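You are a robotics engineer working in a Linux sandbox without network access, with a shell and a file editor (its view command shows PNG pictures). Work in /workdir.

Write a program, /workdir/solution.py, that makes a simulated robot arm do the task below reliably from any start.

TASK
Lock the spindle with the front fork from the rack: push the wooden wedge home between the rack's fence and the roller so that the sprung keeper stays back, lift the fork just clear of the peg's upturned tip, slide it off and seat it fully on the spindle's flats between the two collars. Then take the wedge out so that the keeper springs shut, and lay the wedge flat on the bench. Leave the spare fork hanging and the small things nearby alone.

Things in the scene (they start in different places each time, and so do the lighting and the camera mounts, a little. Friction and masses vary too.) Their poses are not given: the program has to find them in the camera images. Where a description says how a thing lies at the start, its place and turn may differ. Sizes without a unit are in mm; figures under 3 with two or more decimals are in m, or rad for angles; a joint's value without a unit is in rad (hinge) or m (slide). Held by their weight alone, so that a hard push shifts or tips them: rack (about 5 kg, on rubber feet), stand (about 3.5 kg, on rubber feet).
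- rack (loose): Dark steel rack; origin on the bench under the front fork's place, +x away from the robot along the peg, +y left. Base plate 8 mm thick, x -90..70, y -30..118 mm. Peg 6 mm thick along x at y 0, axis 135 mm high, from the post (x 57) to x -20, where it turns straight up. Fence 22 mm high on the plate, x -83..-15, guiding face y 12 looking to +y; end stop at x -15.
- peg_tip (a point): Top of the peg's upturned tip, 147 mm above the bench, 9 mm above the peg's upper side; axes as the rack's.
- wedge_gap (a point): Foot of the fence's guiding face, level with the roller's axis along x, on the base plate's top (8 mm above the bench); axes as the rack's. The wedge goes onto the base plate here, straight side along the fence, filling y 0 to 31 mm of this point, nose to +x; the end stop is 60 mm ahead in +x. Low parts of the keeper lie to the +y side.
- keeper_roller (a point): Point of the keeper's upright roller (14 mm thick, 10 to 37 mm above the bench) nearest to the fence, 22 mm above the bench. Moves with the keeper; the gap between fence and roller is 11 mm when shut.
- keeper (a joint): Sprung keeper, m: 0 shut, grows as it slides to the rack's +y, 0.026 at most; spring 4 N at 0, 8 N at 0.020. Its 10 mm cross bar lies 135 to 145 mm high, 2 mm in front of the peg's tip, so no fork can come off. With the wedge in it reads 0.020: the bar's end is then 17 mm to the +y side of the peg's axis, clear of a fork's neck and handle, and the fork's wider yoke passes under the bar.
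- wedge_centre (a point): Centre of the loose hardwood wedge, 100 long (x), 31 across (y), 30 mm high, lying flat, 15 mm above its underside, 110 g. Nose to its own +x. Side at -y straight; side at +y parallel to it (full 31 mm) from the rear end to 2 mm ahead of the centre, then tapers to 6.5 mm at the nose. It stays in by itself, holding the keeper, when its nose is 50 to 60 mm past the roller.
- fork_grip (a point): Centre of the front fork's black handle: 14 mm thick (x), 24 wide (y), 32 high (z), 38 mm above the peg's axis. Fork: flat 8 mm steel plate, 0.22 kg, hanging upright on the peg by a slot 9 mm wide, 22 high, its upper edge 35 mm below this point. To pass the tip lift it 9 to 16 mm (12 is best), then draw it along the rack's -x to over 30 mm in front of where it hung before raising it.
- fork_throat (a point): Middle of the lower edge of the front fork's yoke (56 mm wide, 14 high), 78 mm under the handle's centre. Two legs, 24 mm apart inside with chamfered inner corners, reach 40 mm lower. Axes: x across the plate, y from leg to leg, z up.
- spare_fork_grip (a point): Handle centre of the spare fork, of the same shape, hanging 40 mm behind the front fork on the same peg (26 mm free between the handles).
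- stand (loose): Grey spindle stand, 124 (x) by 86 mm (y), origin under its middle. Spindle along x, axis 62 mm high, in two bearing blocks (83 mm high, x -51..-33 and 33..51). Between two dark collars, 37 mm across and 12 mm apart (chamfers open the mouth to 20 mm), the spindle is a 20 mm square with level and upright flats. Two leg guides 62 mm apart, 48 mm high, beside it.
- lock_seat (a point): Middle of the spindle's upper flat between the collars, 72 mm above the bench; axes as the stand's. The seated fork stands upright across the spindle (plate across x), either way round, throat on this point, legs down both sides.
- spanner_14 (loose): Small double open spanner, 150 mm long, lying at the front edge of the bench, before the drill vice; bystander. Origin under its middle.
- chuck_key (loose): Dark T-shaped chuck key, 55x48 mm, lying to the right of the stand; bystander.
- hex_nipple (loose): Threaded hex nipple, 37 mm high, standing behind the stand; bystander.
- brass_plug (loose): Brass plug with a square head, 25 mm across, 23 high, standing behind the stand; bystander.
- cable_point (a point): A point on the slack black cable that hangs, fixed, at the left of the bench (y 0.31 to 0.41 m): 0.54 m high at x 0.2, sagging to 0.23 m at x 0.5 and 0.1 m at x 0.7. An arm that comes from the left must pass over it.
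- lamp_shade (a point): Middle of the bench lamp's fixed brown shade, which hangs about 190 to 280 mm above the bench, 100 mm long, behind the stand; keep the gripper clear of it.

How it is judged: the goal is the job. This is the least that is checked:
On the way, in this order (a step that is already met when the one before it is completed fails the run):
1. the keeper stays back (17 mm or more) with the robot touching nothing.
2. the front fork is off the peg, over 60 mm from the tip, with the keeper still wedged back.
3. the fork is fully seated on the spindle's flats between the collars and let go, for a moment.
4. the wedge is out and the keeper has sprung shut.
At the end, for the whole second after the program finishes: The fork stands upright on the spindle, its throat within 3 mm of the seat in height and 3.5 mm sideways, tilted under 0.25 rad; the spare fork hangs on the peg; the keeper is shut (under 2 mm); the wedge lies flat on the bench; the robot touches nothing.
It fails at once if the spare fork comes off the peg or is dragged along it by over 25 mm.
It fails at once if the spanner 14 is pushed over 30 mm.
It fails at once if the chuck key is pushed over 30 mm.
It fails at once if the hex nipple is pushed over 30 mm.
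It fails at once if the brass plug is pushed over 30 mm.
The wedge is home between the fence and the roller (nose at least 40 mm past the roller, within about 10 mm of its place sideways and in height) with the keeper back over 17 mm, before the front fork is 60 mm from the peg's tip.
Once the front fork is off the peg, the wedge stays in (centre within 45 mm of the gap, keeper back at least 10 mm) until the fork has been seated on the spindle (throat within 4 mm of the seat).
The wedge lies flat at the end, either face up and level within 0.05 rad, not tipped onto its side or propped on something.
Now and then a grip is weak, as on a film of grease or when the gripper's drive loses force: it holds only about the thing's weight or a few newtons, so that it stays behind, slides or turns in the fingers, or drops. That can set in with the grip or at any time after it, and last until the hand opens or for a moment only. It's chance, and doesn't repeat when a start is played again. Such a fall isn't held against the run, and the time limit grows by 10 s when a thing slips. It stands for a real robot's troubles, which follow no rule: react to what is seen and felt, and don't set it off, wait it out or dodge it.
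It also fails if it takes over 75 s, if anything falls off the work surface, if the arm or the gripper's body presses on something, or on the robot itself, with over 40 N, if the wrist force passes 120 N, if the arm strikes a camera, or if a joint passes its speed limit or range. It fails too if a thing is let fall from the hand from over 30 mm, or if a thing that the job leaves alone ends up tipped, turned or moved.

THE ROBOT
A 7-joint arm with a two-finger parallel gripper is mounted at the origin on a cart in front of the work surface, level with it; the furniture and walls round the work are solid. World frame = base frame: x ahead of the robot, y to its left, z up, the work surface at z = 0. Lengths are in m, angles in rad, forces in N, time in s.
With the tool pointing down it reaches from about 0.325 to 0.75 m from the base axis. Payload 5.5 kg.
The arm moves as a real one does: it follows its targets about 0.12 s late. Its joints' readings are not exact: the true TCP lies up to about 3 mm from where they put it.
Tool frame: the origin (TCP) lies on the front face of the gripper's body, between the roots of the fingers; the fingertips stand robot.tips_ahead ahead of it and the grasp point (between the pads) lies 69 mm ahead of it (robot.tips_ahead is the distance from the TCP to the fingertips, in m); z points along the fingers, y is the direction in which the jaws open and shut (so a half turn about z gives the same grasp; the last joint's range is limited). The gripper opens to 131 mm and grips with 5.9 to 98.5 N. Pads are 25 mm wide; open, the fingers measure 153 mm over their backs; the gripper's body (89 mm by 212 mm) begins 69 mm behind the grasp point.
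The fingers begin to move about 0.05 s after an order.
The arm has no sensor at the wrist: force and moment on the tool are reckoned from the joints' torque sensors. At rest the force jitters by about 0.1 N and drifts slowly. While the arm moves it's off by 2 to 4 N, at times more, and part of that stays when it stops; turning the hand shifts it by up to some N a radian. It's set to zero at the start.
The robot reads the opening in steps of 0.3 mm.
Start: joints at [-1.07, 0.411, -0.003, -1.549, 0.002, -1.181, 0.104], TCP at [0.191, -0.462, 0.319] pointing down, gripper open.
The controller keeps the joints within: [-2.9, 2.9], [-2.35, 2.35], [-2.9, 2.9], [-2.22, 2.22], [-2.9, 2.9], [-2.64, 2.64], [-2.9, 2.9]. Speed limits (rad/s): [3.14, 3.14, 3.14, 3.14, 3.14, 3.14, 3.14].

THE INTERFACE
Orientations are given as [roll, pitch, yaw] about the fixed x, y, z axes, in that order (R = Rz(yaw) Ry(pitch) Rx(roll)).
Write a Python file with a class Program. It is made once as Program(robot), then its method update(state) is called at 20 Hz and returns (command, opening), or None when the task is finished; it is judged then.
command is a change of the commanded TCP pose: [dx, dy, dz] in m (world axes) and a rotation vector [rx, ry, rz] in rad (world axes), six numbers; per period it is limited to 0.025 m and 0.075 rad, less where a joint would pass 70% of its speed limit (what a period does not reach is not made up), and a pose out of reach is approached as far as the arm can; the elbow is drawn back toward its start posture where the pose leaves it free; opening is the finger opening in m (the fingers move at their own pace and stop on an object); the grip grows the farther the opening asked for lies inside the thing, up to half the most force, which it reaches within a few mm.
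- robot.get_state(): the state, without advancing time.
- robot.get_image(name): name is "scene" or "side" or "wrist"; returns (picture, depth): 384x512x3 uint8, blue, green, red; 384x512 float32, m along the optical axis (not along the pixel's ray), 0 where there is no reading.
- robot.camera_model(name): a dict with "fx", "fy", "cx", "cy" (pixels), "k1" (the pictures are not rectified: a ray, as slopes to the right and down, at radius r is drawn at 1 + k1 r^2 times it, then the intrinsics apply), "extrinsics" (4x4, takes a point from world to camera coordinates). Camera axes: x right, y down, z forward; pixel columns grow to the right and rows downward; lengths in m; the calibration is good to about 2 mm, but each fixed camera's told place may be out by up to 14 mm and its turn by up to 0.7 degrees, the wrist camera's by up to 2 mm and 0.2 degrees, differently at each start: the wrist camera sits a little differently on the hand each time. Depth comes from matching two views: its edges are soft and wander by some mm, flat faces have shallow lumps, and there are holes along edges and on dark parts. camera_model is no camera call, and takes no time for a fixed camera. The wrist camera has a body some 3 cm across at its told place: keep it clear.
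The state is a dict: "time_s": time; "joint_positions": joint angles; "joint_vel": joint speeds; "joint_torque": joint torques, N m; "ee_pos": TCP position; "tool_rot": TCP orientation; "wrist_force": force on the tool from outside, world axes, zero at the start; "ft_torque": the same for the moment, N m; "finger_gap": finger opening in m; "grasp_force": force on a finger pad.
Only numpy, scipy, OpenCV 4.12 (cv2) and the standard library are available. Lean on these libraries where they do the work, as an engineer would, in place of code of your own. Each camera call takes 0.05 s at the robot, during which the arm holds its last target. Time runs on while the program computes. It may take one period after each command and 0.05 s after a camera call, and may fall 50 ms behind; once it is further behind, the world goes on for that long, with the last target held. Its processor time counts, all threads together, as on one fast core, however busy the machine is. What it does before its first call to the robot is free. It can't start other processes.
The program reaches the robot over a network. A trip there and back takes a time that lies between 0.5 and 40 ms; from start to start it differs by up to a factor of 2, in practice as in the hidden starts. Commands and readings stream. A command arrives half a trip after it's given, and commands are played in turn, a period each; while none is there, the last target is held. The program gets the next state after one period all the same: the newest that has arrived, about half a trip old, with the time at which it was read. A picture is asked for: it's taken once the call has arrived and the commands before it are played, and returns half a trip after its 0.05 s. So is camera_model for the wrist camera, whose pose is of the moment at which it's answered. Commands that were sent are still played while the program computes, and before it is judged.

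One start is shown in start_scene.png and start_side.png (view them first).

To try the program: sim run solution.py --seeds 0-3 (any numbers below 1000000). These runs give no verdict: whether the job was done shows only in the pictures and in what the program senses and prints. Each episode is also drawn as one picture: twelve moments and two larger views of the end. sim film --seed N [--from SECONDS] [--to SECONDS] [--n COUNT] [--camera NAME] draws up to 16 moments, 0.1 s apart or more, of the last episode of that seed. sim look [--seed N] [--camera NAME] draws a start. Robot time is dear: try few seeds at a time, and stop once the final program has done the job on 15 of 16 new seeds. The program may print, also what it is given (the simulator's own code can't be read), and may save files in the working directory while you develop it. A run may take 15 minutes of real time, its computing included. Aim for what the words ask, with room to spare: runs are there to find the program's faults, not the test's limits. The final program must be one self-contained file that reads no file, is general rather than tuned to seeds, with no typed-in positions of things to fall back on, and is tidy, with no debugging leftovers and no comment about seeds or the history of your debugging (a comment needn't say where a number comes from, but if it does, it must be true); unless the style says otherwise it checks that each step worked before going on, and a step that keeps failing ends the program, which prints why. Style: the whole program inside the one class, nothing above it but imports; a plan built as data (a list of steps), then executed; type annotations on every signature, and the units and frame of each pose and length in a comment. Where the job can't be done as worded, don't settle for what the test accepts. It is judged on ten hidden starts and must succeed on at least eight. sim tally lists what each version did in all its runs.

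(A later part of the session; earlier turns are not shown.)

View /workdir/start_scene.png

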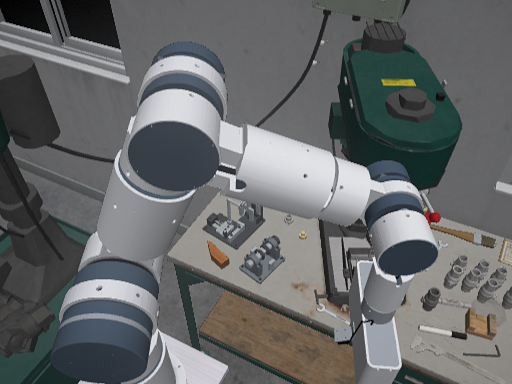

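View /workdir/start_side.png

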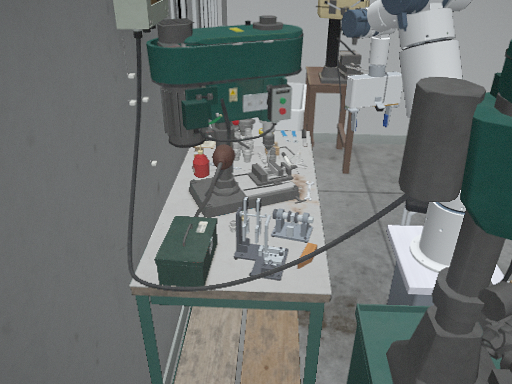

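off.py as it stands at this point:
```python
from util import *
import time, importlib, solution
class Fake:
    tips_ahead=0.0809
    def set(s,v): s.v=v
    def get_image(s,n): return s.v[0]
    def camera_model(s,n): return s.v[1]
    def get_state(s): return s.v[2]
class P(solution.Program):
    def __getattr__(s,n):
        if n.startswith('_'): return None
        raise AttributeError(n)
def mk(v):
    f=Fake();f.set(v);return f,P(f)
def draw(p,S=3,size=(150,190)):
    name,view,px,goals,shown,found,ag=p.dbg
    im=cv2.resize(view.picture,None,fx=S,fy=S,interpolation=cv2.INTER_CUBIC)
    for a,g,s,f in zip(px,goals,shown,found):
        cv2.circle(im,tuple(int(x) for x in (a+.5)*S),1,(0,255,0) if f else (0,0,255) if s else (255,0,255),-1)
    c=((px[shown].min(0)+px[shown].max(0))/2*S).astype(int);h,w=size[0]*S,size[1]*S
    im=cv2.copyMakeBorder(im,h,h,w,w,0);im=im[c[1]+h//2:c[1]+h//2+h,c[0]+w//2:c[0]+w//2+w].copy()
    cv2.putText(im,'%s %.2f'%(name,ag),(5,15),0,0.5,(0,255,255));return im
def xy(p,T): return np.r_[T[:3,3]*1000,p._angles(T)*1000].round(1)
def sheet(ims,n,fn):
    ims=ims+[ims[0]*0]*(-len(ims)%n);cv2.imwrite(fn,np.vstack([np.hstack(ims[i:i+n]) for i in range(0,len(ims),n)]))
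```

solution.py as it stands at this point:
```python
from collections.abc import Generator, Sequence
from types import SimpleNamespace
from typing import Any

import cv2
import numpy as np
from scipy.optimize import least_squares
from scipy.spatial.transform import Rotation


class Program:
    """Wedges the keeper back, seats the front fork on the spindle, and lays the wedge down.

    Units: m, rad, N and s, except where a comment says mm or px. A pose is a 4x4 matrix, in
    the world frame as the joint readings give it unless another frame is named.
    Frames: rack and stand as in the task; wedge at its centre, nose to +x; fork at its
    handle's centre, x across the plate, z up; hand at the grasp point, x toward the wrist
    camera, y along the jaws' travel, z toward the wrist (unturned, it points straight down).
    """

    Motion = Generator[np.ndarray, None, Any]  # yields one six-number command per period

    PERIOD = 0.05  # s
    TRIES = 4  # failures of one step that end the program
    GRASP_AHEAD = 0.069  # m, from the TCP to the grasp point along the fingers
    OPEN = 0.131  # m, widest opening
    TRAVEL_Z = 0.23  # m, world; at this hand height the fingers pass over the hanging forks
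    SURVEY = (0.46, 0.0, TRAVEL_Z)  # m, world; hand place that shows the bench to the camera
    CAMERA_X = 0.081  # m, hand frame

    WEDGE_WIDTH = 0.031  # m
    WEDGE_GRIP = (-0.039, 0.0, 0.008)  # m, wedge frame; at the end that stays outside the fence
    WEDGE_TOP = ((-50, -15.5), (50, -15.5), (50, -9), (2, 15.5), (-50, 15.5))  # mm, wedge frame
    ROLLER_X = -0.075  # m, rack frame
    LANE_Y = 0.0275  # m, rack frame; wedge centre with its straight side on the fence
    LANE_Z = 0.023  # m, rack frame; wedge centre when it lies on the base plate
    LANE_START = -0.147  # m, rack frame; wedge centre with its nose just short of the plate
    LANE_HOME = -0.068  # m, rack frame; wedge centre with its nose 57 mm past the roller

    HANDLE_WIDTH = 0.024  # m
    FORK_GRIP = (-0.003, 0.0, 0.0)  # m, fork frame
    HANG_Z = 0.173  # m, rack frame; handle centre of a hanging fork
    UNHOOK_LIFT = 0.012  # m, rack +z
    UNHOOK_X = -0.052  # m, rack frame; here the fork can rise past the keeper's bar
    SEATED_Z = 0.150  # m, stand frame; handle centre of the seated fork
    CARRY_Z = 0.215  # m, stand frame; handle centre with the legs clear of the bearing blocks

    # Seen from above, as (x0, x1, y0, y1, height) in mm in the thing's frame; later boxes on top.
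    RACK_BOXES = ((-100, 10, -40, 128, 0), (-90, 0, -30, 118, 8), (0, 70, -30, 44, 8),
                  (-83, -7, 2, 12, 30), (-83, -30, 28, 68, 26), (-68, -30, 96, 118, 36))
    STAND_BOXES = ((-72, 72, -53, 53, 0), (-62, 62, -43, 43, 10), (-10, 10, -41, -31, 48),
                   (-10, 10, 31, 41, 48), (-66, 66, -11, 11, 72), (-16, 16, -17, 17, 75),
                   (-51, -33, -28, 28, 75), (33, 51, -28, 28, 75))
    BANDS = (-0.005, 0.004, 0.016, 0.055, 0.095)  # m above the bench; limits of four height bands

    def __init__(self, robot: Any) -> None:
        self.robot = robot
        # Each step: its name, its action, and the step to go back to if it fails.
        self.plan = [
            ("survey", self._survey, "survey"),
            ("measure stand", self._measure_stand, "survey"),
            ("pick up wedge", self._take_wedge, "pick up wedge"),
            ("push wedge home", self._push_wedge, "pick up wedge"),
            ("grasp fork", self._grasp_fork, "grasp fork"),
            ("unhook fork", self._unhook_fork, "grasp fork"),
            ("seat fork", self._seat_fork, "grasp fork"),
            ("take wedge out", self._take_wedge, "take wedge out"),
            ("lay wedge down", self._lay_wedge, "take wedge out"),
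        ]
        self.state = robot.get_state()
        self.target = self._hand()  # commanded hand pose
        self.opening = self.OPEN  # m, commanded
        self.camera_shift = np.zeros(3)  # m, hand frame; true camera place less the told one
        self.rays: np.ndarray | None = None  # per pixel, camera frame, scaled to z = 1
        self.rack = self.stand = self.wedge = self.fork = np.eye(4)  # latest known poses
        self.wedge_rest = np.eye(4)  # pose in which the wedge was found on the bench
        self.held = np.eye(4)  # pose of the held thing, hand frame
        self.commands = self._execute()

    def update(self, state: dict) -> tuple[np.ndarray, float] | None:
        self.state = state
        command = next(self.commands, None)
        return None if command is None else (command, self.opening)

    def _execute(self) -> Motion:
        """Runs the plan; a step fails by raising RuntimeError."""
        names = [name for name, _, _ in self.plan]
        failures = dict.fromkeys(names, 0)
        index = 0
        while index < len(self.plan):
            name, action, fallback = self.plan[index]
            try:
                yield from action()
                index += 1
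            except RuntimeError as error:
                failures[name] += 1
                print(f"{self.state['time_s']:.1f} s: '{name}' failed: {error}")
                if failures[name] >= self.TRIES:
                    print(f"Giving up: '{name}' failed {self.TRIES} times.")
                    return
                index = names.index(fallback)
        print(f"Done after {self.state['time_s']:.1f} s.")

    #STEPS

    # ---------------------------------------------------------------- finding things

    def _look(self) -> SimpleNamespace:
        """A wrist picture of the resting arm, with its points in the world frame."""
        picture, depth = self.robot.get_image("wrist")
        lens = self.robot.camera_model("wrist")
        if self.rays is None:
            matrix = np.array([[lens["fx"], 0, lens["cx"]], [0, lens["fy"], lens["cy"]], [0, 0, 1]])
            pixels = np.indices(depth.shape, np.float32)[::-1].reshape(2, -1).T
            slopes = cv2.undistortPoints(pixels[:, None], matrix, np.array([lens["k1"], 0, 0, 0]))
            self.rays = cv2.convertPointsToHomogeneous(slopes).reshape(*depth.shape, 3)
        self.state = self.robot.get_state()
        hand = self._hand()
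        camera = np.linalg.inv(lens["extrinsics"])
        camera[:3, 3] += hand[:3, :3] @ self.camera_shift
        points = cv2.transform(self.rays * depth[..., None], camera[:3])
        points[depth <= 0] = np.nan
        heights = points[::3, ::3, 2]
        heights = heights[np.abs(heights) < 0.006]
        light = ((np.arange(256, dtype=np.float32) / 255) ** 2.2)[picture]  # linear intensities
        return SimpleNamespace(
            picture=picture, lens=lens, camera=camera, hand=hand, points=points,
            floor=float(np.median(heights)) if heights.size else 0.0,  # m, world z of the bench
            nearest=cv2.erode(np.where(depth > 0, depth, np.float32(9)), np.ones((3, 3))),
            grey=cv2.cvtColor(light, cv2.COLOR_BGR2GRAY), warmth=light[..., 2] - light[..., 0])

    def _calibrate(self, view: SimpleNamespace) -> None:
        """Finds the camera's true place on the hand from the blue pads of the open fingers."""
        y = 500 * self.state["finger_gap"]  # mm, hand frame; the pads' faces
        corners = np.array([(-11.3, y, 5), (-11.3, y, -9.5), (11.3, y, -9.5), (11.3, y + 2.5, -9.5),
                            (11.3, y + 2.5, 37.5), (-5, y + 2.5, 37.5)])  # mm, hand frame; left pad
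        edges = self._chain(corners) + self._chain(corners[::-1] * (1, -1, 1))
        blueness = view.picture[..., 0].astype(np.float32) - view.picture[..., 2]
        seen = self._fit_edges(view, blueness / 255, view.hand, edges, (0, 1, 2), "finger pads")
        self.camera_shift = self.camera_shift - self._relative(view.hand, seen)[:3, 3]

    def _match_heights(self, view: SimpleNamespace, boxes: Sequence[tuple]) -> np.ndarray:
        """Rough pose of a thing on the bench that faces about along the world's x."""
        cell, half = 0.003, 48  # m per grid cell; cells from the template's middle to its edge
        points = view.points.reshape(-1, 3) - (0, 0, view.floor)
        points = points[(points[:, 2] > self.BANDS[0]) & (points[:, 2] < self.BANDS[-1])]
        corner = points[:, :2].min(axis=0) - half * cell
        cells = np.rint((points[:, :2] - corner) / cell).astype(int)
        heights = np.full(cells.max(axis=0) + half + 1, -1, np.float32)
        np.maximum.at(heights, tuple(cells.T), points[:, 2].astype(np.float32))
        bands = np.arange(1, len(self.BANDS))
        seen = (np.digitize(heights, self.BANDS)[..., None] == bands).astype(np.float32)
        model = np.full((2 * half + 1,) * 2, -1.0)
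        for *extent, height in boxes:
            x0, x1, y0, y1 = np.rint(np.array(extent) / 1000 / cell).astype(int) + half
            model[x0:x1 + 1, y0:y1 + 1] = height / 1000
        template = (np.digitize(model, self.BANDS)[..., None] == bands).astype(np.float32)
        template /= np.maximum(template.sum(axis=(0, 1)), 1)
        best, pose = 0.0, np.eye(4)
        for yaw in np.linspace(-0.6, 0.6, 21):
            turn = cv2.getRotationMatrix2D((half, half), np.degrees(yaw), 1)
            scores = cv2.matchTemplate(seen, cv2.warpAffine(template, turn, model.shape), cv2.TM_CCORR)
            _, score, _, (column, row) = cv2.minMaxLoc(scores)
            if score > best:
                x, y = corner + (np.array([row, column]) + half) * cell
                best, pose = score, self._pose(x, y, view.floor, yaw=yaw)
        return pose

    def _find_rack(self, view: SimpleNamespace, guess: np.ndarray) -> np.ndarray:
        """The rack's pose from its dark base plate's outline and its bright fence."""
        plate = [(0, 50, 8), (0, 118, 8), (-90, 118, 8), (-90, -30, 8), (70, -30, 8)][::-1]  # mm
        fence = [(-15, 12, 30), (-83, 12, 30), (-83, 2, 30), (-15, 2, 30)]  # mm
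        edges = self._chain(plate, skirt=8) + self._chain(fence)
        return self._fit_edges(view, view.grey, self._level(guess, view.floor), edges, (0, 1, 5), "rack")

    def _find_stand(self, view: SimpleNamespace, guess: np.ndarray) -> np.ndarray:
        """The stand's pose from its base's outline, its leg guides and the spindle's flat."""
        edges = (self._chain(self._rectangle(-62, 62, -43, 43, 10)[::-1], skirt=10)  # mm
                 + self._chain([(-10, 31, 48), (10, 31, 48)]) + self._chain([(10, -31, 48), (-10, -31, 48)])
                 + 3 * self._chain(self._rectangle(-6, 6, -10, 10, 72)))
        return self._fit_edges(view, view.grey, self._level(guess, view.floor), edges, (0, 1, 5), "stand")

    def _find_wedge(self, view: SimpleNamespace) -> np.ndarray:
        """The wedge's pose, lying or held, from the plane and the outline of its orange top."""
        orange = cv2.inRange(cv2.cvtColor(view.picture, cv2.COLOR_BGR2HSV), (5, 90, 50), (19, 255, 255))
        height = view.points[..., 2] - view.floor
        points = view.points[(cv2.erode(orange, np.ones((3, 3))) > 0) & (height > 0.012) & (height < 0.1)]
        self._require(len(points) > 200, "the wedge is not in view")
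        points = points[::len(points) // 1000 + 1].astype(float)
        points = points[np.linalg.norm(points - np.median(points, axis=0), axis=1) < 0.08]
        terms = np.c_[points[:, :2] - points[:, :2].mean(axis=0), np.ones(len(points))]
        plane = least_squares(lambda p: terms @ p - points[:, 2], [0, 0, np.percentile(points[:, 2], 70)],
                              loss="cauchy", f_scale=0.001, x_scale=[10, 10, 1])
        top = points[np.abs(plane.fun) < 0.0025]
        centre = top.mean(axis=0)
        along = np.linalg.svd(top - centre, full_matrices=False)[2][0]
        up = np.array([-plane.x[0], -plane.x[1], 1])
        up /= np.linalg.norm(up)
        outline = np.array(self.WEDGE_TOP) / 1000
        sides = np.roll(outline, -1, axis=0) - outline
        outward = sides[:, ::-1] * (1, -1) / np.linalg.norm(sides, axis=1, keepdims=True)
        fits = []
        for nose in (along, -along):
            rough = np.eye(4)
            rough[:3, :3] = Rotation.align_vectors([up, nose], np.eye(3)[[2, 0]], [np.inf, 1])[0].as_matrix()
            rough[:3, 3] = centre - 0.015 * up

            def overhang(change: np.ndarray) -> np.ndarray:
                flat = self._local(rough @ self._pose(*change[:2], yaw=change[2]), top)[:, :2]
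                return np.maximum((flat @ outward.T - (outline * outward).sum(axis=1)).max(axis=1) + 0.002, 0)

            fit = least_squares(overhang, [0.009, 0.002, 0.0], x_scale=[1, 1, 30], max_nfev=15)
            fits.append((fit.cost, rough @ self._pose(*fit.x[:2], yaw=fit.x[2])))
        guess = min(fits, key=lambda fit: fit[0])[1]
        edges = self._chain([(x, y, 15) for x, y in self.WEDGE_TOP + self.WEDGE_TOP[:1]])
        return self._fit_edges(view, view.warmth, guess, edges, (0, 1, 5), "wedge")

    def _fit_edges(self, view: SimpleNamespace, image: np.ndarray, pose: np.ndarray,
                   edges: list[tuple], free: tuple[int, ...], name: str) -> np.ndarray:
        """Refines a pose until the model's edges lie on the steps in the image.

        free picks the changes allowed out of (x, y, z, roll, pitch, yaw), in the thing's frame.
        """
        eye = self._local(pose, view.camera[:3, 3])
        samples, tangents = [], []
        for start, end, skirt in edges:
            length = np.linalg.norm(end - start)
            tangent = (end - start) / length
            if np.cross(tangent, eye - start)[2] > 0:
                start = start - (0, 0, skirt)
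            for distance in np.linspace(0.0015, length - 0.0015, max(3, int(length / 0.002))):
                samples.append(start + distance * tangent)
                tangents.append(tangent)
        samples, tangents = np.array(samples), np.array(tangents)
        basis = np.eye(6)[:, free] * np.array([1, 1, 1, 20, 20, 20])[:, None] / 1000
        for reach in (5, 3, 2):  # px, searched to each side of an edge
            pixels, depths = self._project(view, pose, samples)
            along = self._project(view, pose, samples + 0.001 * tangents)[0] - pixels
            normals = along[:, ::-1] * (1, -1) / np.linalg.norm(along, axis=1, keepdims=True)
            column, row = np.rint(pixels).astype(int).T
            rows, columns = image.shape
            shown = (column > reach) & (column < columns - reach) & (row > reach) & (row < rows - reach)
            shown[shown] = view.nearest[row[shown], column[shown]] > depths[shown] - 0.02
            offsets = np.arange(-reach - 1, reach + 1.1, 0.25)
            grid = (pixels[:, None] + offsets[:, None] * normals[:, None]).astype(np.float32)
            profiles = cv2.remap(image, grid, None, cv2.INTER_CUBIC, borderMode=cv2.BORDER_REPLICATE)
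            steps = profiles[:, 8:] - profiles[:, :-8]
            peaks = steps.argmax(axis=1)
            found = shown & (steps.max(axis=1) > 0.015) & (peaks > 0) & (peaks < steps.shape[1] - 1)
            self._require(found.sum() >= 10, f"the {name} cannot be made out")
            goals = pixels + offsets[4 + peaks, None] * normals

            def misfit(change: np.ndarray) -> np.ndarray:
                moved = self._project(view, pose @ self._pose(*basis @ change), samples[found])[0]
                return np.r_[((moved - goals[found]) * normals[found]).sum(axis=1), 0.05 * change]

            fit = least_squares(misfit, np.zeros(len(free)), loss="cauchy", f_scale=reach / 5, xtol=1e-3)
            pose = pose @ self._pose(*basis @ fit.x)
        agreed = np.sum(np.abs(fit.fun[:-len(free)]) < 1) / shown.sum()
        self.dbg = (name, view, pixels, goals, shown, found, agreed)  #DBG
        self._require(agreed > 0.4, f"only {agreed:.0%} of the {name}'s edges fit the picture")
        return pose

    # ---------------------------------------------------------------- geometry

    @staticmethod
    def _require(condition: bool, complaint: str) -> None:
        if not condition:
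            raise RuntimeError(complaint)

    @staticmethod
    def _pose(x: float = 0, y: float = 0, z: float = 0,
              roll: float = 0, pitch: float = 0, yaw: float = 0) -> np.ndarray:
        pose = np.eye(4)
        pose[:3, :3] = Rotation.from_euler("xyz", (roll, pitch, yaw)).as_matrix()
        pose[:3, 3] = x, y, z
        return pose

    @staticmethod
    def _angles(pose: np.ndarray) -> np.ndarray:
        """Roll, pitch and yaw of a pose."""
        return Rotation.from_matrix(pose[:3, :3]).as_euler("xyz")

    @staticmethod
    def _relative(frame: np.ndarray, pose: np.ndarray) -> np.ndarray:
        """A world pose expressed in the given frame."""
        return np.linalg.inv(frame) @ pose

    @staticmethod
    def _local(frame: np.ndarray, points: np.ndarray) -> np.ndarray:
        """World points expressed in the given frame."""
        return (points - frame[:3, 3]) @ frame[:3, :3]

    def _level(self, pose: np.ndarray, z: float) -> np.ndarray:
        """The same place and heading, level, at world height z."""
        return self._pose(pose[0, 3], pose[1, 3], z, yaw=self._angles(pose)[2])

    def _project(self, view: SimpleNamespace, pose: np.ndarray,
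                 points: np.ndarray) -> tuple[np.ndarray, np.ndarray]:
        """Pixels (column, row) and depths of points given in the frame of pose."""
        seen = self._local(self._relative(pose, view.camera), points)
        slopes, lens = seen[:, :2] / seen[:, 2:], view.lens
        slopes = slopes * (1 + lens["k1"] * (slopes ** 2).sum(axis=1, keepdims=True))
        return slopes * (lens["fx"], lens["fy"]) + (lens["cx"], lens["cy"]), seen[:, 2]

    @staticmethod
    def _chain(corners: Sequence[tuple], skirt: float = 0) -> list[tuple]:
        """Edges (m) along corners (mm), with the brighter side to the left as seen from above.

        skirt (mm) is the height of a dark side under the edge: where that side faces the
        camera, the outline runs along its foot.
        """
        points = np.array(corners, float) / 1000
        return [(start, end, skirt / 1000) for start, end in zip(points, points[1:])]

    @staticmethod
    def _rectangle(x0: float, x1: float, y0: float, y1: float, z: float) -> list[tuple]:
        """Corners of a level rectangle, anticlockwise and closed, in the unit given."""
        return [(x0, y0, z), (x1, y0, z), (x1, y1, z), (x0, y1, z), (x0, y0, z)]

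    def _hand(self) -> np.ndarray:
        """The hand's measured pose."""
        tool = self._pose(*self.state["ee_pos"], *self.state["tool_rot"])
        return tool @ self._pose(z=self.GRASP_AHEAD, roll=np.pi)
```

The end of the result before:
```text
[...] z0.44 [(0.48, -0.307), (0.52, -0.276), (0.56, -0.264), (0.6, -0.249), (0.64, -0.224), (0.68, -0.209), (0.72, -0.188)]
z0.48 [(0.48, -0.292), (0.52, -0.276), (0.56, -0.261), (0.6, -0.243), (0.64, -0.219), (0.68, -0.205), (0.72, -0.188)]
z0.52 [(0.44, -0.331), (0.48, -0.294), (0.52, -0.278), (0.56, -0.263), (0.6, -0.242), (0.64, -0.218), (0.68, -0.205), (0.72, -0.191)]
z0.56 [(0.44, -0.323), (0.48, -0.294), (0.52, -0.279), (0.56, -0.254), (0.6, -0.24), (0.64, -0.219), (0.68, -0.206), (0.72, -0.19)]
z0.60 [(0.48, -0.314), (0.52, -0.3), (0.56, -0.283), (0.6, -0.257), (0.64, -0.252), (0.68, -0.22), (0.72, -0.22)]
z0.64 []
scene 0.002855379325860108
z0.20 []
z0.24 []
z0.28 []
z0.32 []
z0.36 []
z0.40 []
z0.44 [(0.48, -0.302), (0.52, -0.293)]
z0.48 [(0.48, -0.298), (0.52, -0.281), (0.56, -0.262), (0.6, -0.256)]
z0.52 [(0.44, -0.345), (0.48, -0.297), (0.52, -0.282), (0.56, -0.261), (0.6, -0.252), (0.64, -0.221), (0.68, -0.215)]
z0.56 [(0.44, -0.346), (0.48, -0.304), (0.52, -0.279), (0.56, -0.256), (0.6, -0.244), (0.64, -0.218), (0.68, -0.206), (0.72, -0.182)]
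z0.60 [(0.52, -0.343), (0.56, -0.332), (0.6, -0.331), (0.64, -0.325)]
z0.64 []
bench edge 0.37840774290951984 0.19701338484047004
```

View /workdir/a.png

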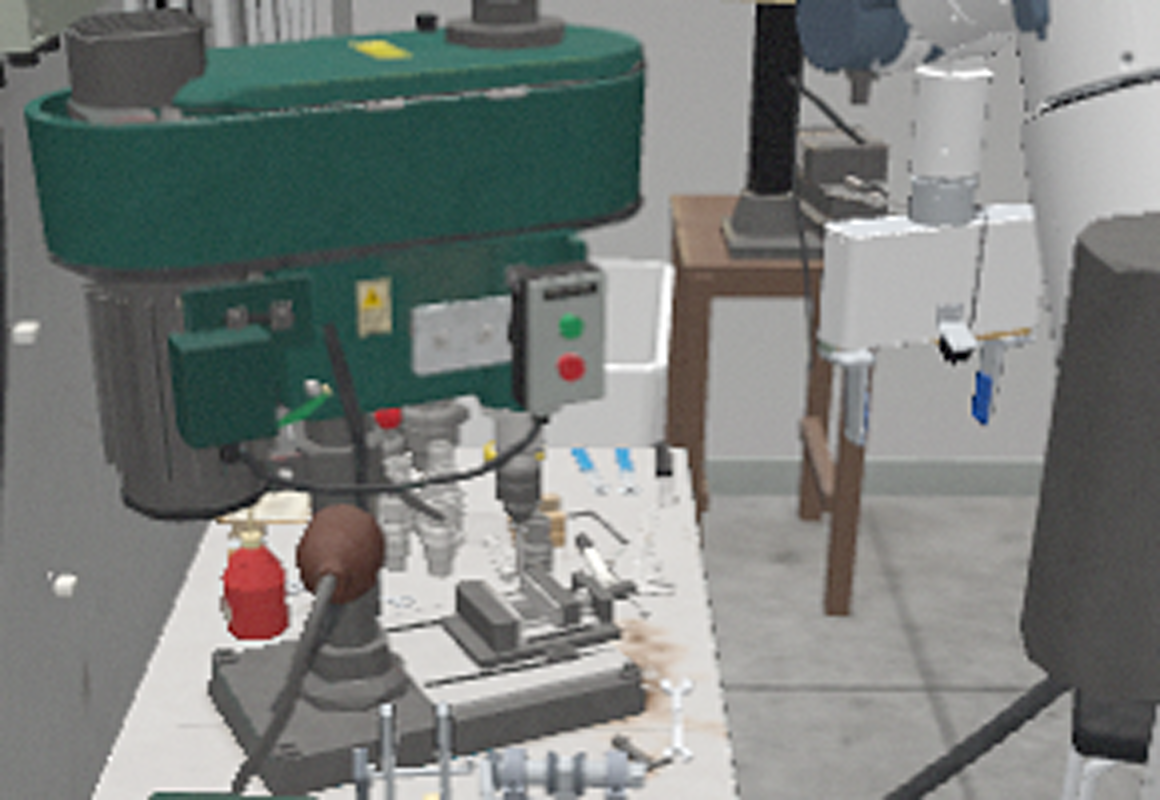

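```bash
cd /workdir; cat > steps.txt <<'E'
    # ---------------------------------------------------------------- steps

    def _survey(self) -> Motion:
        """Finds the rack, the stand and the wedge from above the bench."""
        self.opening = self.OPEN
        yield from self._travel(self._pose(*self.SURVEY))
        self._calibrate(self._look())
        view = self._look()
        self.rack = self._find_rack(view, self._match_heights(view, self.RACK_BOXES))
        self.stand = self._find_stand(view, self._match_heights(view, self.STAND_BOXES))
        self.wedge = self._find_wedge(view)
        yield from self._wait(0.2)
        self.target = self._hand()  # the arm sags at the start; by now it is on its target

    def _measure_stand(self) -> Motion:
        """Measures the stand from where the hand will seat the fork, so that errors cancel."""
        hand = self.stand @ self._pose(z=self.SEATED_Z + 0.01) @ self._pose(*self.FORK_GRIP)
        yield from self._travel(hand)
        self.stand = self._find_stand(self._look(), self.stand)

    def _take_wedge(self) -> Motion:
        """Grips the wedge where it lies and holds it low in front of the rack."""
        if self.wedge is None:
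            yield from self._travel(self._pose(*self.SURVEY))
            self.wedge = self._find_wedge(self._look())
        self.opening = self.WEDGE_WIDTH + 0.018
        yield from self._travel(self._raised(self._wedge_grasp(), 0.04))
        self.wedge = None
        view = self._look()
        self.wedge = self._find_wedge(view)
        grasp = self._wedge_grasp()
        yield from self._move(self._raised(grasp, 0.03), settle=False)
        yield from self._move(grasp, speed=0.08, limit=15)
        yield from self._grip(self.WEDGE_WIDTH)
        wedge = self._relative(self._hand(), self.wedge)
        self.held = self._pose(wedge[0, 3], 0, wedge[2, 3], pitch=self._angles(wedge)[1])
        if self._in_lane(self.wedge):
            lean = self._angles(grasp)[0]
            x = self._relative(self.rack, self.wedge)[0, 3]
            lift = 0.0015 + 0.015 * abs(lean)
            yield from self._carry(self._lane(x, 0.0005, lift, lean), speed=0.03, limit=25, settle=False)
            yield from self._carry(self._lane(self.LANE_START, 0.001, lift, lean), speed=0.07, limit=25)
        else:
            lifted = self._raised(self._hand(), view.floor + self.LANE_Z + 0.003 - self.wedge[2, 3])
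            yield from self._move(lifted, speed=0.06)
        self._check_held_wedge(self._look())

    def _push_wedge(self) -> Motion:
        """Pushes the held wedge along the fence, lets go, and checks that the keeper stays back."""
        start = self._lane(self.LANE_START, 0.002, 0.003) @ np.linalg.inv(self.held)
        unturned = self.target.copy()
        unturned[:3, 3] = start[:3, 3]
        yield from self._move(unturned, speed=0.15, limit=20, settle=False)
        yield from self._move(start, limit=20)
        view = self._look()
        self.rack = self._find_rack(view, self.rack)
        self._check_held_wedge(view)
        yield from self._carry(self._lane(self.LANE_START + 0.003, 0.002, 0.002), speed=0.04, limit=15)
        yield from self._carry(self._lane(-0.118, 0.002, 0.0015), speed=0.06, limit=15, settle=False)
        yield from self._carry(self._lane(self.LANE_HOME, 0.0003, 0.0005), speed=0.045, limit=30)
        yield from self._let_go_of_wedge()
        yield from self._travel(self._fork_hover())
        view = self._look()
        self.wedge = None
        self._check_wedged(view)

    def _grasp_fork(self) -> Motion:
        """Grips the front fork's handle by its broad faces, on the peg or on the spindle."""
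        self.opening = self.HANDLE + 0.014
        yield from self._travel(self._fork_hover())
        view = self._look()
        self.fork = self._find_loose_fork(view)
        if self._on_peg():
            self._check_wedged(view)
        grasp = self.fork @ self._pose(*self.FORK_GRIP)
        yield from self._move(self._raised(grasp, 0.036))
        yield from self._move(grasp, speed=0.07, limit=10)
        yield from self._grip(self.HANDLE)
        self.held = np.linalg.inv(self._pose(*self.FORK_GRIP))

    def _unhook_fork(self) -> Motion:
        """Lifts the fork just clear of the peg's tip and draws it off toward the robot."""
        if not self._on_peg():
            return
        x, y, z = self._relative(self.rack, self.fork)[:3, 3]
        z += self.UNHOOK_LIFT
        yield from self._carry(self.rack @ self._pose(x, y, z), speed=0.03, limit=12)
        slip = self._check_held_fork(self._look())
        self._require(slip < 0.002, f"the fork slid {slip * 1000:.0f} mm in the fingers")
        yield from self._carry(self.rack @ self._pose(self.UNHOOK_X, y, z), speed=0.06, limit=12, settle=False)

    def _seat_fork(self) -> Motion:
        """Carries the fork to the stand, lowers it between the collars and lets go."""
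        above = self.stand @ self._pose(z=self.CARRY_Z)
        fork = self.target @ self.held
        yield from self._carry(self._raised(fork, above[2, 3] - fork[2, 3]), speed=0.1, limit=15, settle=False)
        yield from self._carry(above, speed=0.2)
        self._check_held_fork(self._look())
        yield from self._carry(self.stand @ self._pose(z=self.MOUTH_Z), speed=0.05, limit=12)
        yield from self._carry(self.stand @ self._pose(z=self.SEATED_Z - 0.0005), speed=0.05, limit=15)
        self._check_held_fork(self._look())
        yield from self._let_go_of_fork()
        self._check_seated(self._look())

    def _lay_wedge(self) -> Motion:
        """Lays the held wedge on the bench in front of the rack, and checks the whole job."""
        x, y = self.LANE_START, 0.0
        while y < 0.06 and self._clearance([self._lane(x, y, -0.008) @ np.linalg.inv(self.held)]) < self.MARGIN:
            y += 0.005
        yield from self._carry(self._lane(x, y, 0.002), speed=0.1, limit=15, settle=False)
        yield from self._carry(self._lane(x, y, -0.0085), speed=0.03, limit=15)
        yield from self._let_go_of_wedge()
        yield from self._travel(self.rack @ self._pose(-0.12, 0.02, self.TRAVEL_Z))
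        view = self._look()
        self.wedge = None
        self.wedge = self._find_wedge(view)
        height = self.wedge[2, 3] - view.floor
        self._require(height < 0.018 and abs(self._angles(self.wedge)[1]) < 0.04, "the wedge does not lie flat")
        keeper = self._keeper(view)
        self._require(keeper < 0.003, f"the keeper is still {keeper * 1000:.0f} mm open")

    # ---------------------------------------------------------------- wedge

    def _lane(self, x: float, aside: float, above: float, roll: float = 0) -> np.ndarray:
        """Wedge pose at x (rack frame), aside from the fence and above the base plate's top."""
        return self.rack @ self._pose(x, self.LANE_Y + aside, self.LANE_Z + above, roll)

    def _in_lane(self, wedge: np.ndarray) -> bool:
        """Whether the wedge's nose is between the fence and the keeper."""
        x, y, _ = self._local(self.rack, (wedge @ (0.05, -0.012, 0, 1))[:3])
        return x > -0.085 and 0.008 < y < 0.04

    def _wedge_grasp(self) -> np.ndarray:
        """Hand pose for the wedge, leaning sideways as far as its body must to stay clear."""
        _, pitch, yaw = self._angles(self.wedge)
        pitch = np.clip(pitch, -0.15, 0.15) if abs(pitch) > 0.03 else 0
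        grasp = self._pose(*self.wedge[:3, 3], 0, pitch, yaw) @ self._pose(*self.WEDGE_GRIP)
        path = [grasp @ self._pose(x) for x in ((0, -0.04, -0.08) if self._in_lane(self.wedge) else (0,))]
        lean = max(sorted(np.linspace(-0.25, 0.25, 11), key=abs), key=lambda roll: min(
            self._clearance([hand @ self._pose(roll=roll) for hand in path]), self.MARGIN))
        return grasp @ self._pose(roll=lean)

    def _clearance(self, hands: list[np.ndarray]) -> float:
        """Least distance from the gripper's body to the keeper, the stand and the fork."""
        keeper = np.linspace((-0.035, -0.003, 0.145), (-0.035, 0.07, 0.145), 8)  # rack frame
        blocks = np.array(self._rectangle(-0.066, 0.066, -0.02, 0.02, 0.083))  # stand frame
        handle = np.array(self._rectangle(-0.007, 0.007, -0.012, 0.012, 0.016))  # fork frame
        points = np.vstack([self._local(np.linalg.inv(frame), part) for frame, part in (
            (self.rack, keeper), (self.stand, blocks), (self.fork, handle))])
        return min(self._box_distance(self._local(hand, points), np.array([self.BODY])).min() for hand in hands)

    def _check_held_wedge(self, view: SimpleNamespace) -> None:
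        """Measures the wedge in the hand; fails if it has slid or turned there."""
        self.wedge = self._find_wedge(view)
        seen = self._relative(view.hand, self.wedge)
        change = self._relative(self.held, seen)
        slip, turn = np.linalg.norm(change[:3, 3]), abs(self._angles(change)[1])
        self._require(slip < 0.004 and turn < 0.04, f"the wedge slid {slip * 1000:.0f} mm and turned {turn:.2f} rad")
        self.held = self._pose(*seen[:3, 3], 0, *self._angles(seen)[1:])

    def _check_wedged(self, view: SimpleNamespace) -> None:
        """Fails unless the wedge is home and the keeper is back."""
        self.rack = self._find_rack(view, self.rack)
        self.wedge = self._find_wedge(view)
        past = self._relative(self.rack, self.wedge)[0, 3] + 0.05 - self.ROLLER_X
        keeper = self._keeper(view)
        self._require(past > 0.051 and keeper > 0.017,
                      f"the nose is {past * 1000:.0f} mm past the roller, the keeper {keeper * 1000:.0f} mm back")

    def _let_go_of_wedge(self) -> Motion:
        """Opens the fingers and backs away upward, taking the camera away from the forks."""
        yield from self._open(self.WEDGE_WIDTH + 0.016)
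        yield from self._move(self.target @ self._pose(-0.005, 0, 0.04), speed=0.15, settle=False)

    def _put_wedge_back(self) -> Motion:
        """After a failure: sets the wedge down if it is still held, and lets go."""
        if self.opening < self.WEDGE_WIDTH:
            wedge = self.target @ self.held
            if not self._in_lane(wedge):
                yield from self._reach(self._raised(self.target, self.rack[2, 3] + 0.015 - wedge[2, 3]), 0.03, 6)
            self.wedge = self.target @ self.held
            yield from self._let_go_of_wedge()

    # ---------------------------------------------------------------- fork

    def _on_peg(self) -> bool:
        return bool(np.linalg.norm(self._relative(self.rack, self.fork)[:2, 3]) < 0.03)

    def _fork_hover(self) -> np.ndarray:
        """Hand pose above the peg or the seat, whichever the fork was last nearer to."""
        base = min(self.rack, self.stand, key=lambda thing: np.linalg.norm(thing[:2, 3] - self.fork[:2, 3]))
        return base @ self._pose(z=self.TRAVEL_Z) @ self._pose(*self.FORK_GRIP)

    def _find_loose_fork(self, view: SimpleNamespace) -> np.ndarray:
        """The pose of the fork that hangs or stands under the hand."""
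        on_stand = np.linalg.norm(self._relative(self.stand, view.hand)[:2, 3]) < 0.05
        guess = self.stand @ self._pose(z=self.SEATED_Z + 0.015) if on_stand else self.rack @ self._pose(-0.005, 0, self.HANG_Z)
        return self._find_fork(view, guess, held=False)

    def _check_held_fork(self, view: SimpleNamespace) -> float:
        """Measures the fork in the hand; returns how far its throat has moved there."""
        self._require(self.state["finger_gap"] > self.HANDLE - 0.003, "the fork has left the fingers")
        self.fork = self._find_fork(view, view.hand @ self.held, held=True)
        before, self.held = self.held, self._relative(view.hand, self.fork)
        return float(np.linalg.norm((self.held - before) @ (0, 0, -0.078, 1)))

    def _check_seated(self, view: SimpleNamespace) -> None:
        """Fails unless the fork stands on the spindle's flat."""
        self.fork = self._find_loose_fork(view)
        fork = self._relative(self.stand, self.fork)
        x, y, _, _ = fork @ (0, 0, -0.078, 1)
        high = fork[2, 3] - self.SEATED_Z
        self._require(abs(high) < 0.003 and np.hypot(x, y) < 0.008, f"the fork stands {high * 1000:.0f} mm above its seat")

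    def _let_go_of_fork(self) -> Motion:
        """Opens the fingers and rises clear of the handle."""
        yield from self._open(self.HANDLE + (0.014 if self._on_peg() else 0.04))
        yield from self._move(self._raised(self.target, 0.05), speed=0.12)

    def _put_fork_back(self) -> Motion:
        """After a failure: lowers the fork until it rests, if it is still held, and lets go."""
        if self.opening < self.HANDLE:
            self.fork = self.target @ self.held
            rest = self.rack[2, 3] + self.HANG_Z if self._on_peg() else self.stand[2, 3] + self.SEATED_Z
            yield from self._reach(self._raised(self.target, rest - self.fork[2, 3]), 0.03, 6)
            yield from self._let_go_of_fork()

    # ---------------------------------------------------------------- moving

    def _wait(self, seconds: float) -> Motion:
        for _ in range(round(seconds / self.PERIOD)):
            yield np.zeros(6)

    def _command(self, hand: np.ndarray) -> np.ndarray:
        """Makes a hand pose the target; returns the change of the TCP's commanded pose."""
        old, self.target = self.target, hand
        shift = (hand - old) @ (0, 0, self.GRASP_AHEAD, 1)
        return np.r_[shift[:3], Rotation.from_matrix(hand[:3, :3] @ old[:3, :3].T).as_rotvec()]

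    def _reach(self, goal: np.ndarray, speed: float, limit: float, settle: bool = True) -> Motion:
        """Moves the hand straight to goal at a mean speed (m/s); returns whether it got there.

        It stops, and eases off, where the force on the hand changes by more than limit (N).
        """
        start, force = self.target, self.state["wrist_force"]
        shift = goal[:3, 3] - start[:3, 3]
        turn = Rotation.from_matrix(goal[:3, :3] @ start[:3, :3].T).as_rotvec()
        distance, angle = np.linalg.norm(shift), np.linalg.norm(turn)
        seconds = max(distance / speed, angle / 0.9, np.sqrt(distance / 0.25), np.sqrt(angle / 1.5))
        count = int(seconds / self.PERIOD) + 1
        for tick in range(1, count + (20 if settle else 0) + 1):
            share = (1 - np.cos(np.pi * min(tick / count, 1))) / 2
            hand = np.eye(4)
            hand[:3, :3] = Rotation.from_rotvec(share * turn).as_matrix() @ start[:3, :3]
            hand[:3, 3] = start[:3, 3] + share * shift
            before = self._hand()[:3, 3]
            yield self._command(hand)
            here = self._hand()[:3, 3]
            if np.linalg.norm(self.state["wrist_force"] - force) > limit:
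                hand = self._hand()
                hand[:3, 3] -= 0.001 * shift / max(distance, 1e-9)
                yield self._command(hand)
                yield from self._wait(0.3)
                return False
            if tick > count + 3 and np.linalg.norm(here - goal[:3, 3]) < 0.0008 and np.linalg.norm(here - before) < 0.0002:
                break
        return True

    def _move(self, goal: np.ndarray, speed: float = 0.3, limit: float = 25, settle: bool = True) -> Motion:
        """Like _reach, but meeting resistance is a failure."""
        arrived = yield from self._reach(goal, speed, limit, settle)
        self._require(arrived, f"the hand met over {limit} N of resistance")

    def _carry(self, goal: np.ndarray, speed: float, limit: float = 25, settle: bool = True) -> Motion:
        """Moves the held thing to the pose goal."""
        yield from self._move(goal @ np.linalg.inv(self.held), speed, limit, settle)

    def _travel(self, goal: np.ndarray) -> Motion:
        """Moves the empty hand to goal, at travel height unless it is near."""
        change = self._relative(self.target, goal)
        if np.linalg.norm(change[:2, 3]) > 0.03 or abs(self._angles(change)[2]) > 0.2:
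            for hand in (self.target, goal):
                yield from self._move(self._raised(hand, max(self.TRAVEL_Z - hand[2, 3], 0)), settle=False)
        yield from self._move(goal)

    def _grip(self, width: float) -> Motion:
        """Shuts the fingers firmly on a thing of the given width."""
        self.opening = width - 0.01
        yield from self._wait(0.5)
        gap = self.state["finger_gap"]
        self._require(abs(gap - width) < 0.003, f"the fingers shut to {gap * 1000:.0f} mm, not {width * 1000:.0f}")

    def _open(self, opening: float) -> Motion:
        self.opening = opening
        yield from self._wait(0.4)

E
cat > fk.txt <<'E'
    def _find_fork(self, view: SimpleNamespace, guess: np.ndarray, held: bool) -> np.ndarray:
        """The pose of a fork that is about upright near guess, from its shape and its bright tops."""
        points = view.points[np.linalg.norm(view.points - (guess @ (0, 0, -0.04, 1))[:3], axis=2) < 0.1]
        x, y, z = self._local(view.hand, points).T
        points = points[(np.abs(y) < self.state["finger_gap"] / 2 - 0.002) | (np.abs(x) > 0.02) | (z < -0.018)]
        x, y, z = self._local(guess, points).T
        near = (np.abs(x) < (0.005 if held else 0.025)) & (np.abs(y) < 0.025) & (z > -0.015) & (z < 0.04)
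        self._require(near.sum() > 50, "the fork is not where it should be")
        top = near & (z > np.percentile(z[near], 95) - 0.004)
        pose = guess @ self._pose(0 if held else np.median(x[top]), np.median(y[top]), np.median(z[top]) - 0.016)
        boxes = np.array(self.FORK_BOXES) / 1000
        points = points[self._box_distance(self._local(pose, points), boxes) < 0.012]
        points = points[::len(points) // 800 + 1]
        basis = self._basis((1, 2, 3) if held else range(6))

        def misfit(change: np.ndarray) -> np.ndarray:
            gaps = self._box_distance(self._local(pose @ self._pose(*basis @ change), points), boxes)
            return np.r_[1000 * gaps, 0.3 * change]

        fit = least_squares(misfit, np.zeros(basis.shape[1]), loss="cauchy", max_nfev=20)
        pose = pose @ self._pose(*basis @ fit.x)
        self.rough = pose  #DBG
        shoulder = np.array([(4, 12, -64), (4, 28, -64), (-4, 28, -64), (-4, 12, -64)])  # mm
        edges = (self._chain(self._rectangle(-4, 4, -10, 10, 16))
                 + self._chain(shoulder) + self._chain(shoulder * (-1, -1, 1)))
        return self._fit_edges(view, view.grey, pose, edges, (0, 1, 3) if held else (0, 1, 3, 4, 5), "fork")

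    def _keeper(self, view: SimpleNamespace) -> float:
        """How far the keeper is back, from the middle of its cross bar."""
        x, y, z = self._local(self.rack, view.points.reshape(-1, 3)).T
        bar = y[(np.abs(x + 0.03) < 0.004) & (np.abs(z - 0.142) < 0.006) & (np.abs(y - 0.035) < 0.05)]
        self._require(bar.size > 30, "the keeper's bar is not in view")
        return float(np.percentile(bar, [2, 98]).mean()) - self.BAR_MIDDLE

E
python3 - <<'E'
s=open('solution.py').read()
s=s.replace("    #STEPS\n\n",open('steps.txt').read())
s=s.replace("    def _fit_edges(",open('fk.txt').read()+"    def _fit_edges(")
s=s.replace("basis = np.eye(6)[:, free] * np.array([1, 1, 1, 20, 20, 20])[:, None] / 1000","basis = self._basis(free)")
s=s.replace('''    def _level(self''','''    @staticmethod
    def _raised(pose: np.ndarray, height: float) -> np.ndarray:
        """The pose moved along the world's z."""
        pose = pose.copy()
        pose[2, 3] += height
        return pose

    @staticmethod
    def _basis(free: Sequence[int]) -> np.ndarray:
        """Takes a fit's unknowns (mm, or 0.02 rad) to (x, y, z, roll, pitch, yaw) in m and rad."""
        return np.diag([0.001] * 3 + [0.02] * 3)[:, list(free)]

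    @staticmethod
    def _box_distance(points: np.ndarray, boxes: np.ndarray) -> np.ndarray:
        """Signed distance of each point from the nearest box (rows of centre and half sizes)."""
        excess = np.abs(points[:, None] - boxes[:, :3]) - boxes[:, 3:]
        return (np.linalg.norm(np.maximum(excess, 0), axis=2) + np.minimum(excess.max(axis=2), 0)).min(axis=1)

    def _level(self''')
s=s.replace("    CAMERA_X = 0.081  # m, hand frame\n","""    BODY = (0, 0, 0.129, 0.0445, 0.106, 0.06)  # m, hand frame; gripper body's centre and half sizes
    MARGIN = 0.01  # m, kept between the gripper's body and other things
""")
s=s.replace("    HANDLE_WIDTH = 0.024  # m\n    FORK_GRIP = (-0.003, 0.0, 0.0)  # m, fork frame\n","""    BAR_MIDDLE = 0.023  # m, rack frame; y of the middle of the shut keeper's cross bar

    HANDLE = 0.014  # m, thickness of the fork's handle
    # m and rad, fork frame; the gripper's long side along x and leaning left, away from the drill
    FORK_GRIP = (0.0, 0.0, 0.0, 0.0, 0.15, np.pi / 2)
    # mm, fork frame; centres and half sizes of the handle, the neck, the yoke and the legs
    FORK_BOXES = ((0, 0, 0, 7, 12, 16), (0, 0, -40, 4, 10, 24), (0, 0, -71, 4, 28, 7),
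                  (0, 20, -98, 4, 8, 20), (0, -20, -98, 4, 8, 20))
""").replace("57 mm past the roller\n\n    BAR","57 mm past the roller\n    BAR")
s=s.replace("    CARRY_Z =","    MOUTH_Z = 0.203  # m, stand frame; handle centre with the legs just above the collars\n    CARRY_Z =")
a=s.index("        # Each step");b=s.index("        self.state = robot")
s=s[:a]+'''        # Each step: name, action, what to do at once if it fails, and the step to resume at.
        self.plan = [
            ("survey", self._survey, None, "survey"),
            ("measure stand", self._measure_stand, None, "survey"),
            ("pick up wedge", self._take_wedge, self._put_wedge_back, "pick up wedge"),
            ("push wedge home", self._push_wedge, self._put_wedge_back, "pick up wedge"),
            ("grasp fork", self._grasp_fork, self._put_fork_back, "grasp fork"),
            ("unhook fork", self._unhook_fork, self._put_fork_back, "grasp fork"),
            ("seat fork", self._seat_fork, self._put_fork_back, "grasp fork"),
            ("take wedge out", self._take_wedge, self._put_wedge_back, "take wedge out"),
            ("lay wedge down", self._lay_wedge, self._put_wedge_back, "take wedge out"),
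        ]
'''+s[b:]
s=s.replace("for name, _, _ in self.plan","for name, *_ in self.plan").replace("name, action, fallback = ","name, action, recovery, fallback = ")
s=s.replace("""                if failures[name] >= self.TRIES""","""                if recovery is not None:
                    yield from recovery()
                if failures[name] >= self.TRIES""")
s=s.replace("        self.wedge_rest = np.eye(4)  # pose in which the wedge was found on the bench\n","")
s=s.replace("        self.wedge = self._find_wedge(view)\n        yield from self._wait(0.2)","        self.wedge = self._find_wedge(view)\n        self.fork = self.rack @ self._pose(z=self.HANG_Z)\n        yield from self._wait(0.2)")
open('solution.py','w').write(s)
E
cat > mkdbg.py <<'E'
# builds dbg.py: the solution plus logging
import sys
s=open('solution.py').read().replace('class Program:','class Base:')
s=s.replace("        self._require(agreed >","        self.dbg = (name, view, pixels, goals, shown, found, agreed)\n        self._require(agreed >")
s+='''

import pickle,time
class Program(Base):
    def __init__(s,robot):
        s.log=[];s.views=[];s.step='';s.id=int(time.time()*1000);s.notes=[]
        Base.__init__(s,robot)
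        def wrap(n,a):
            def g():
                s.step=n;s.note('STEP '+n);yield from a()
            return g
        s.plan=[(p[0],wrap(p[0],p[1]))+tuple(p[2:]) for p in s.plan]
        gi,cm=robot.get_image,robot.camera_model
        class Rb:
            tips_ahead=robot.tips_ahead
            def get_state(q): return robot.get_state()
            def get_image(q,n): s.im=gi(n);return s.im
            def camera_model(q,n): s.cm=cm(n);return s.cm
        s.robot=Rb();s.saved=0
    def note(s,t): s.notes.append('%.1f %s'%(s.state['time_s'],t))
    def _look(s):
        v=Base._look(s);s.views.append((s.im,s.cm,s.state,dict(step=s.step,shift=s.camera_shift.copy(),rack=s.rack,stand=s.stand,wedge=s.wedge,fork=s.fork,held=s.held)));return v
    def f(s,T): return ' '.join('%.1f'%x for x in np.r_[T[:3,3]*1000,s._angles(T)*1000])
    def _fit_edges(s,view,image,pose,edges,free,name):
        T=Base._fit_edges(s,view,image,pose,edges,free,name)
        s.note('  v%d %s %s ag %.2f | rack %s | stand %s | hand %s'%(len(s.views)-1,name,s.f(T),s.dbg[-1],s.f(s._relative(s.rack,T)),s.f(s._relative(s.stand,T)),s.f(s._relative(view.hand,T))));return T
    def _keeper(s,v):
        k=Base._keeper(s,v);s.note('  keeper %.1f'%(k*1000));return k
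    def save(s):
        pickle.dump(dict(log=s.log,views=s.views,notes=s.notes),open('/workdir/d/r_%d.pkl'%s.id,'wb'))
    def update(s,state):
        try: r=Base.update(s,state)
        except Exception: s.save();raise
        s.log.append((state,s.target,s.opening,s.step))
        if r is None or (state['time_s']>74 and not s.saved): s.saved=1;s.save();print('log',s.id)
        return r
'''
open('dbg.py','w').write(s+(open(sys.argv[1]).read() if len(sys.argv)>1 else ''))
E
cat > t3.py <<'E'
from off import *
V=pickle.load(open(sorted(glob.glob('d/p1_*'))[0],'rb'))['views']
f,p=mk(V[9]);v=p._look();p._calibrate(v);v=p._look();p.rack=p._find_rack(v,p._match_heights(v,p.RACK_BOXES));ims=[]
for k in (0,1,2,6,7,8,9,10):
    f.set(V[k]);v=p._look();p.rack=p._find_rack(v,p.rack)
    try: print(k,'keeper',p._keeper(v));T=p._find_fork(v,p.rack@p._pose(-0.005,0,0.173),False);print(xy(p,p._relative(p.rack,p.rough)),xy(p,p._relative(p.rack,T)));ims.append(draw(p,5,(90,90)))
    except RuntimeError as e: print(e)
sheet(ims,3,'a.png')
E
python3 t3.py
```

View /workdir/a.png

```text
0 keeper -0.0001265971194803553
[ -1.8   2.1 173.9 -14.4  -4.1  31.8] [ -1.3   0.6 173.9   2.9   8.9 -10.2]
1 keeper -0.00012504579128624904
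only 32% of the fork's edges fit the picture
2 keeper 0.0006416236819075521
the fork cannot be made out
6 keeper 0.0003816719330121711
[ -3.   -2.  174.   12.9 -15.1  16.6] [ -1.9  -0.2 174.    1.3  -9.2  29.7]
7 keeper 0.0021184012433813765
[ -1.5  -1.2 174.3   4.2   9.3 -56.8] [ -1.9  -0.3 174.3  11.7   1.1 -13.7]
the keeper's bar is not in view
9 keeper 0.0005783958700839656
[ -1.3  -1.2 173.9  31.5  -2.4 -16.2] [ -1.6   1.  174.   11.1   3.4  -7.1]
10 keeper 0.00043116915020635985
[ -1.6   1.9 174.1 -12.6   2.8 -16.8] [ -1.7   0.9 174.2  -9.1   5.1 -18.6]
```

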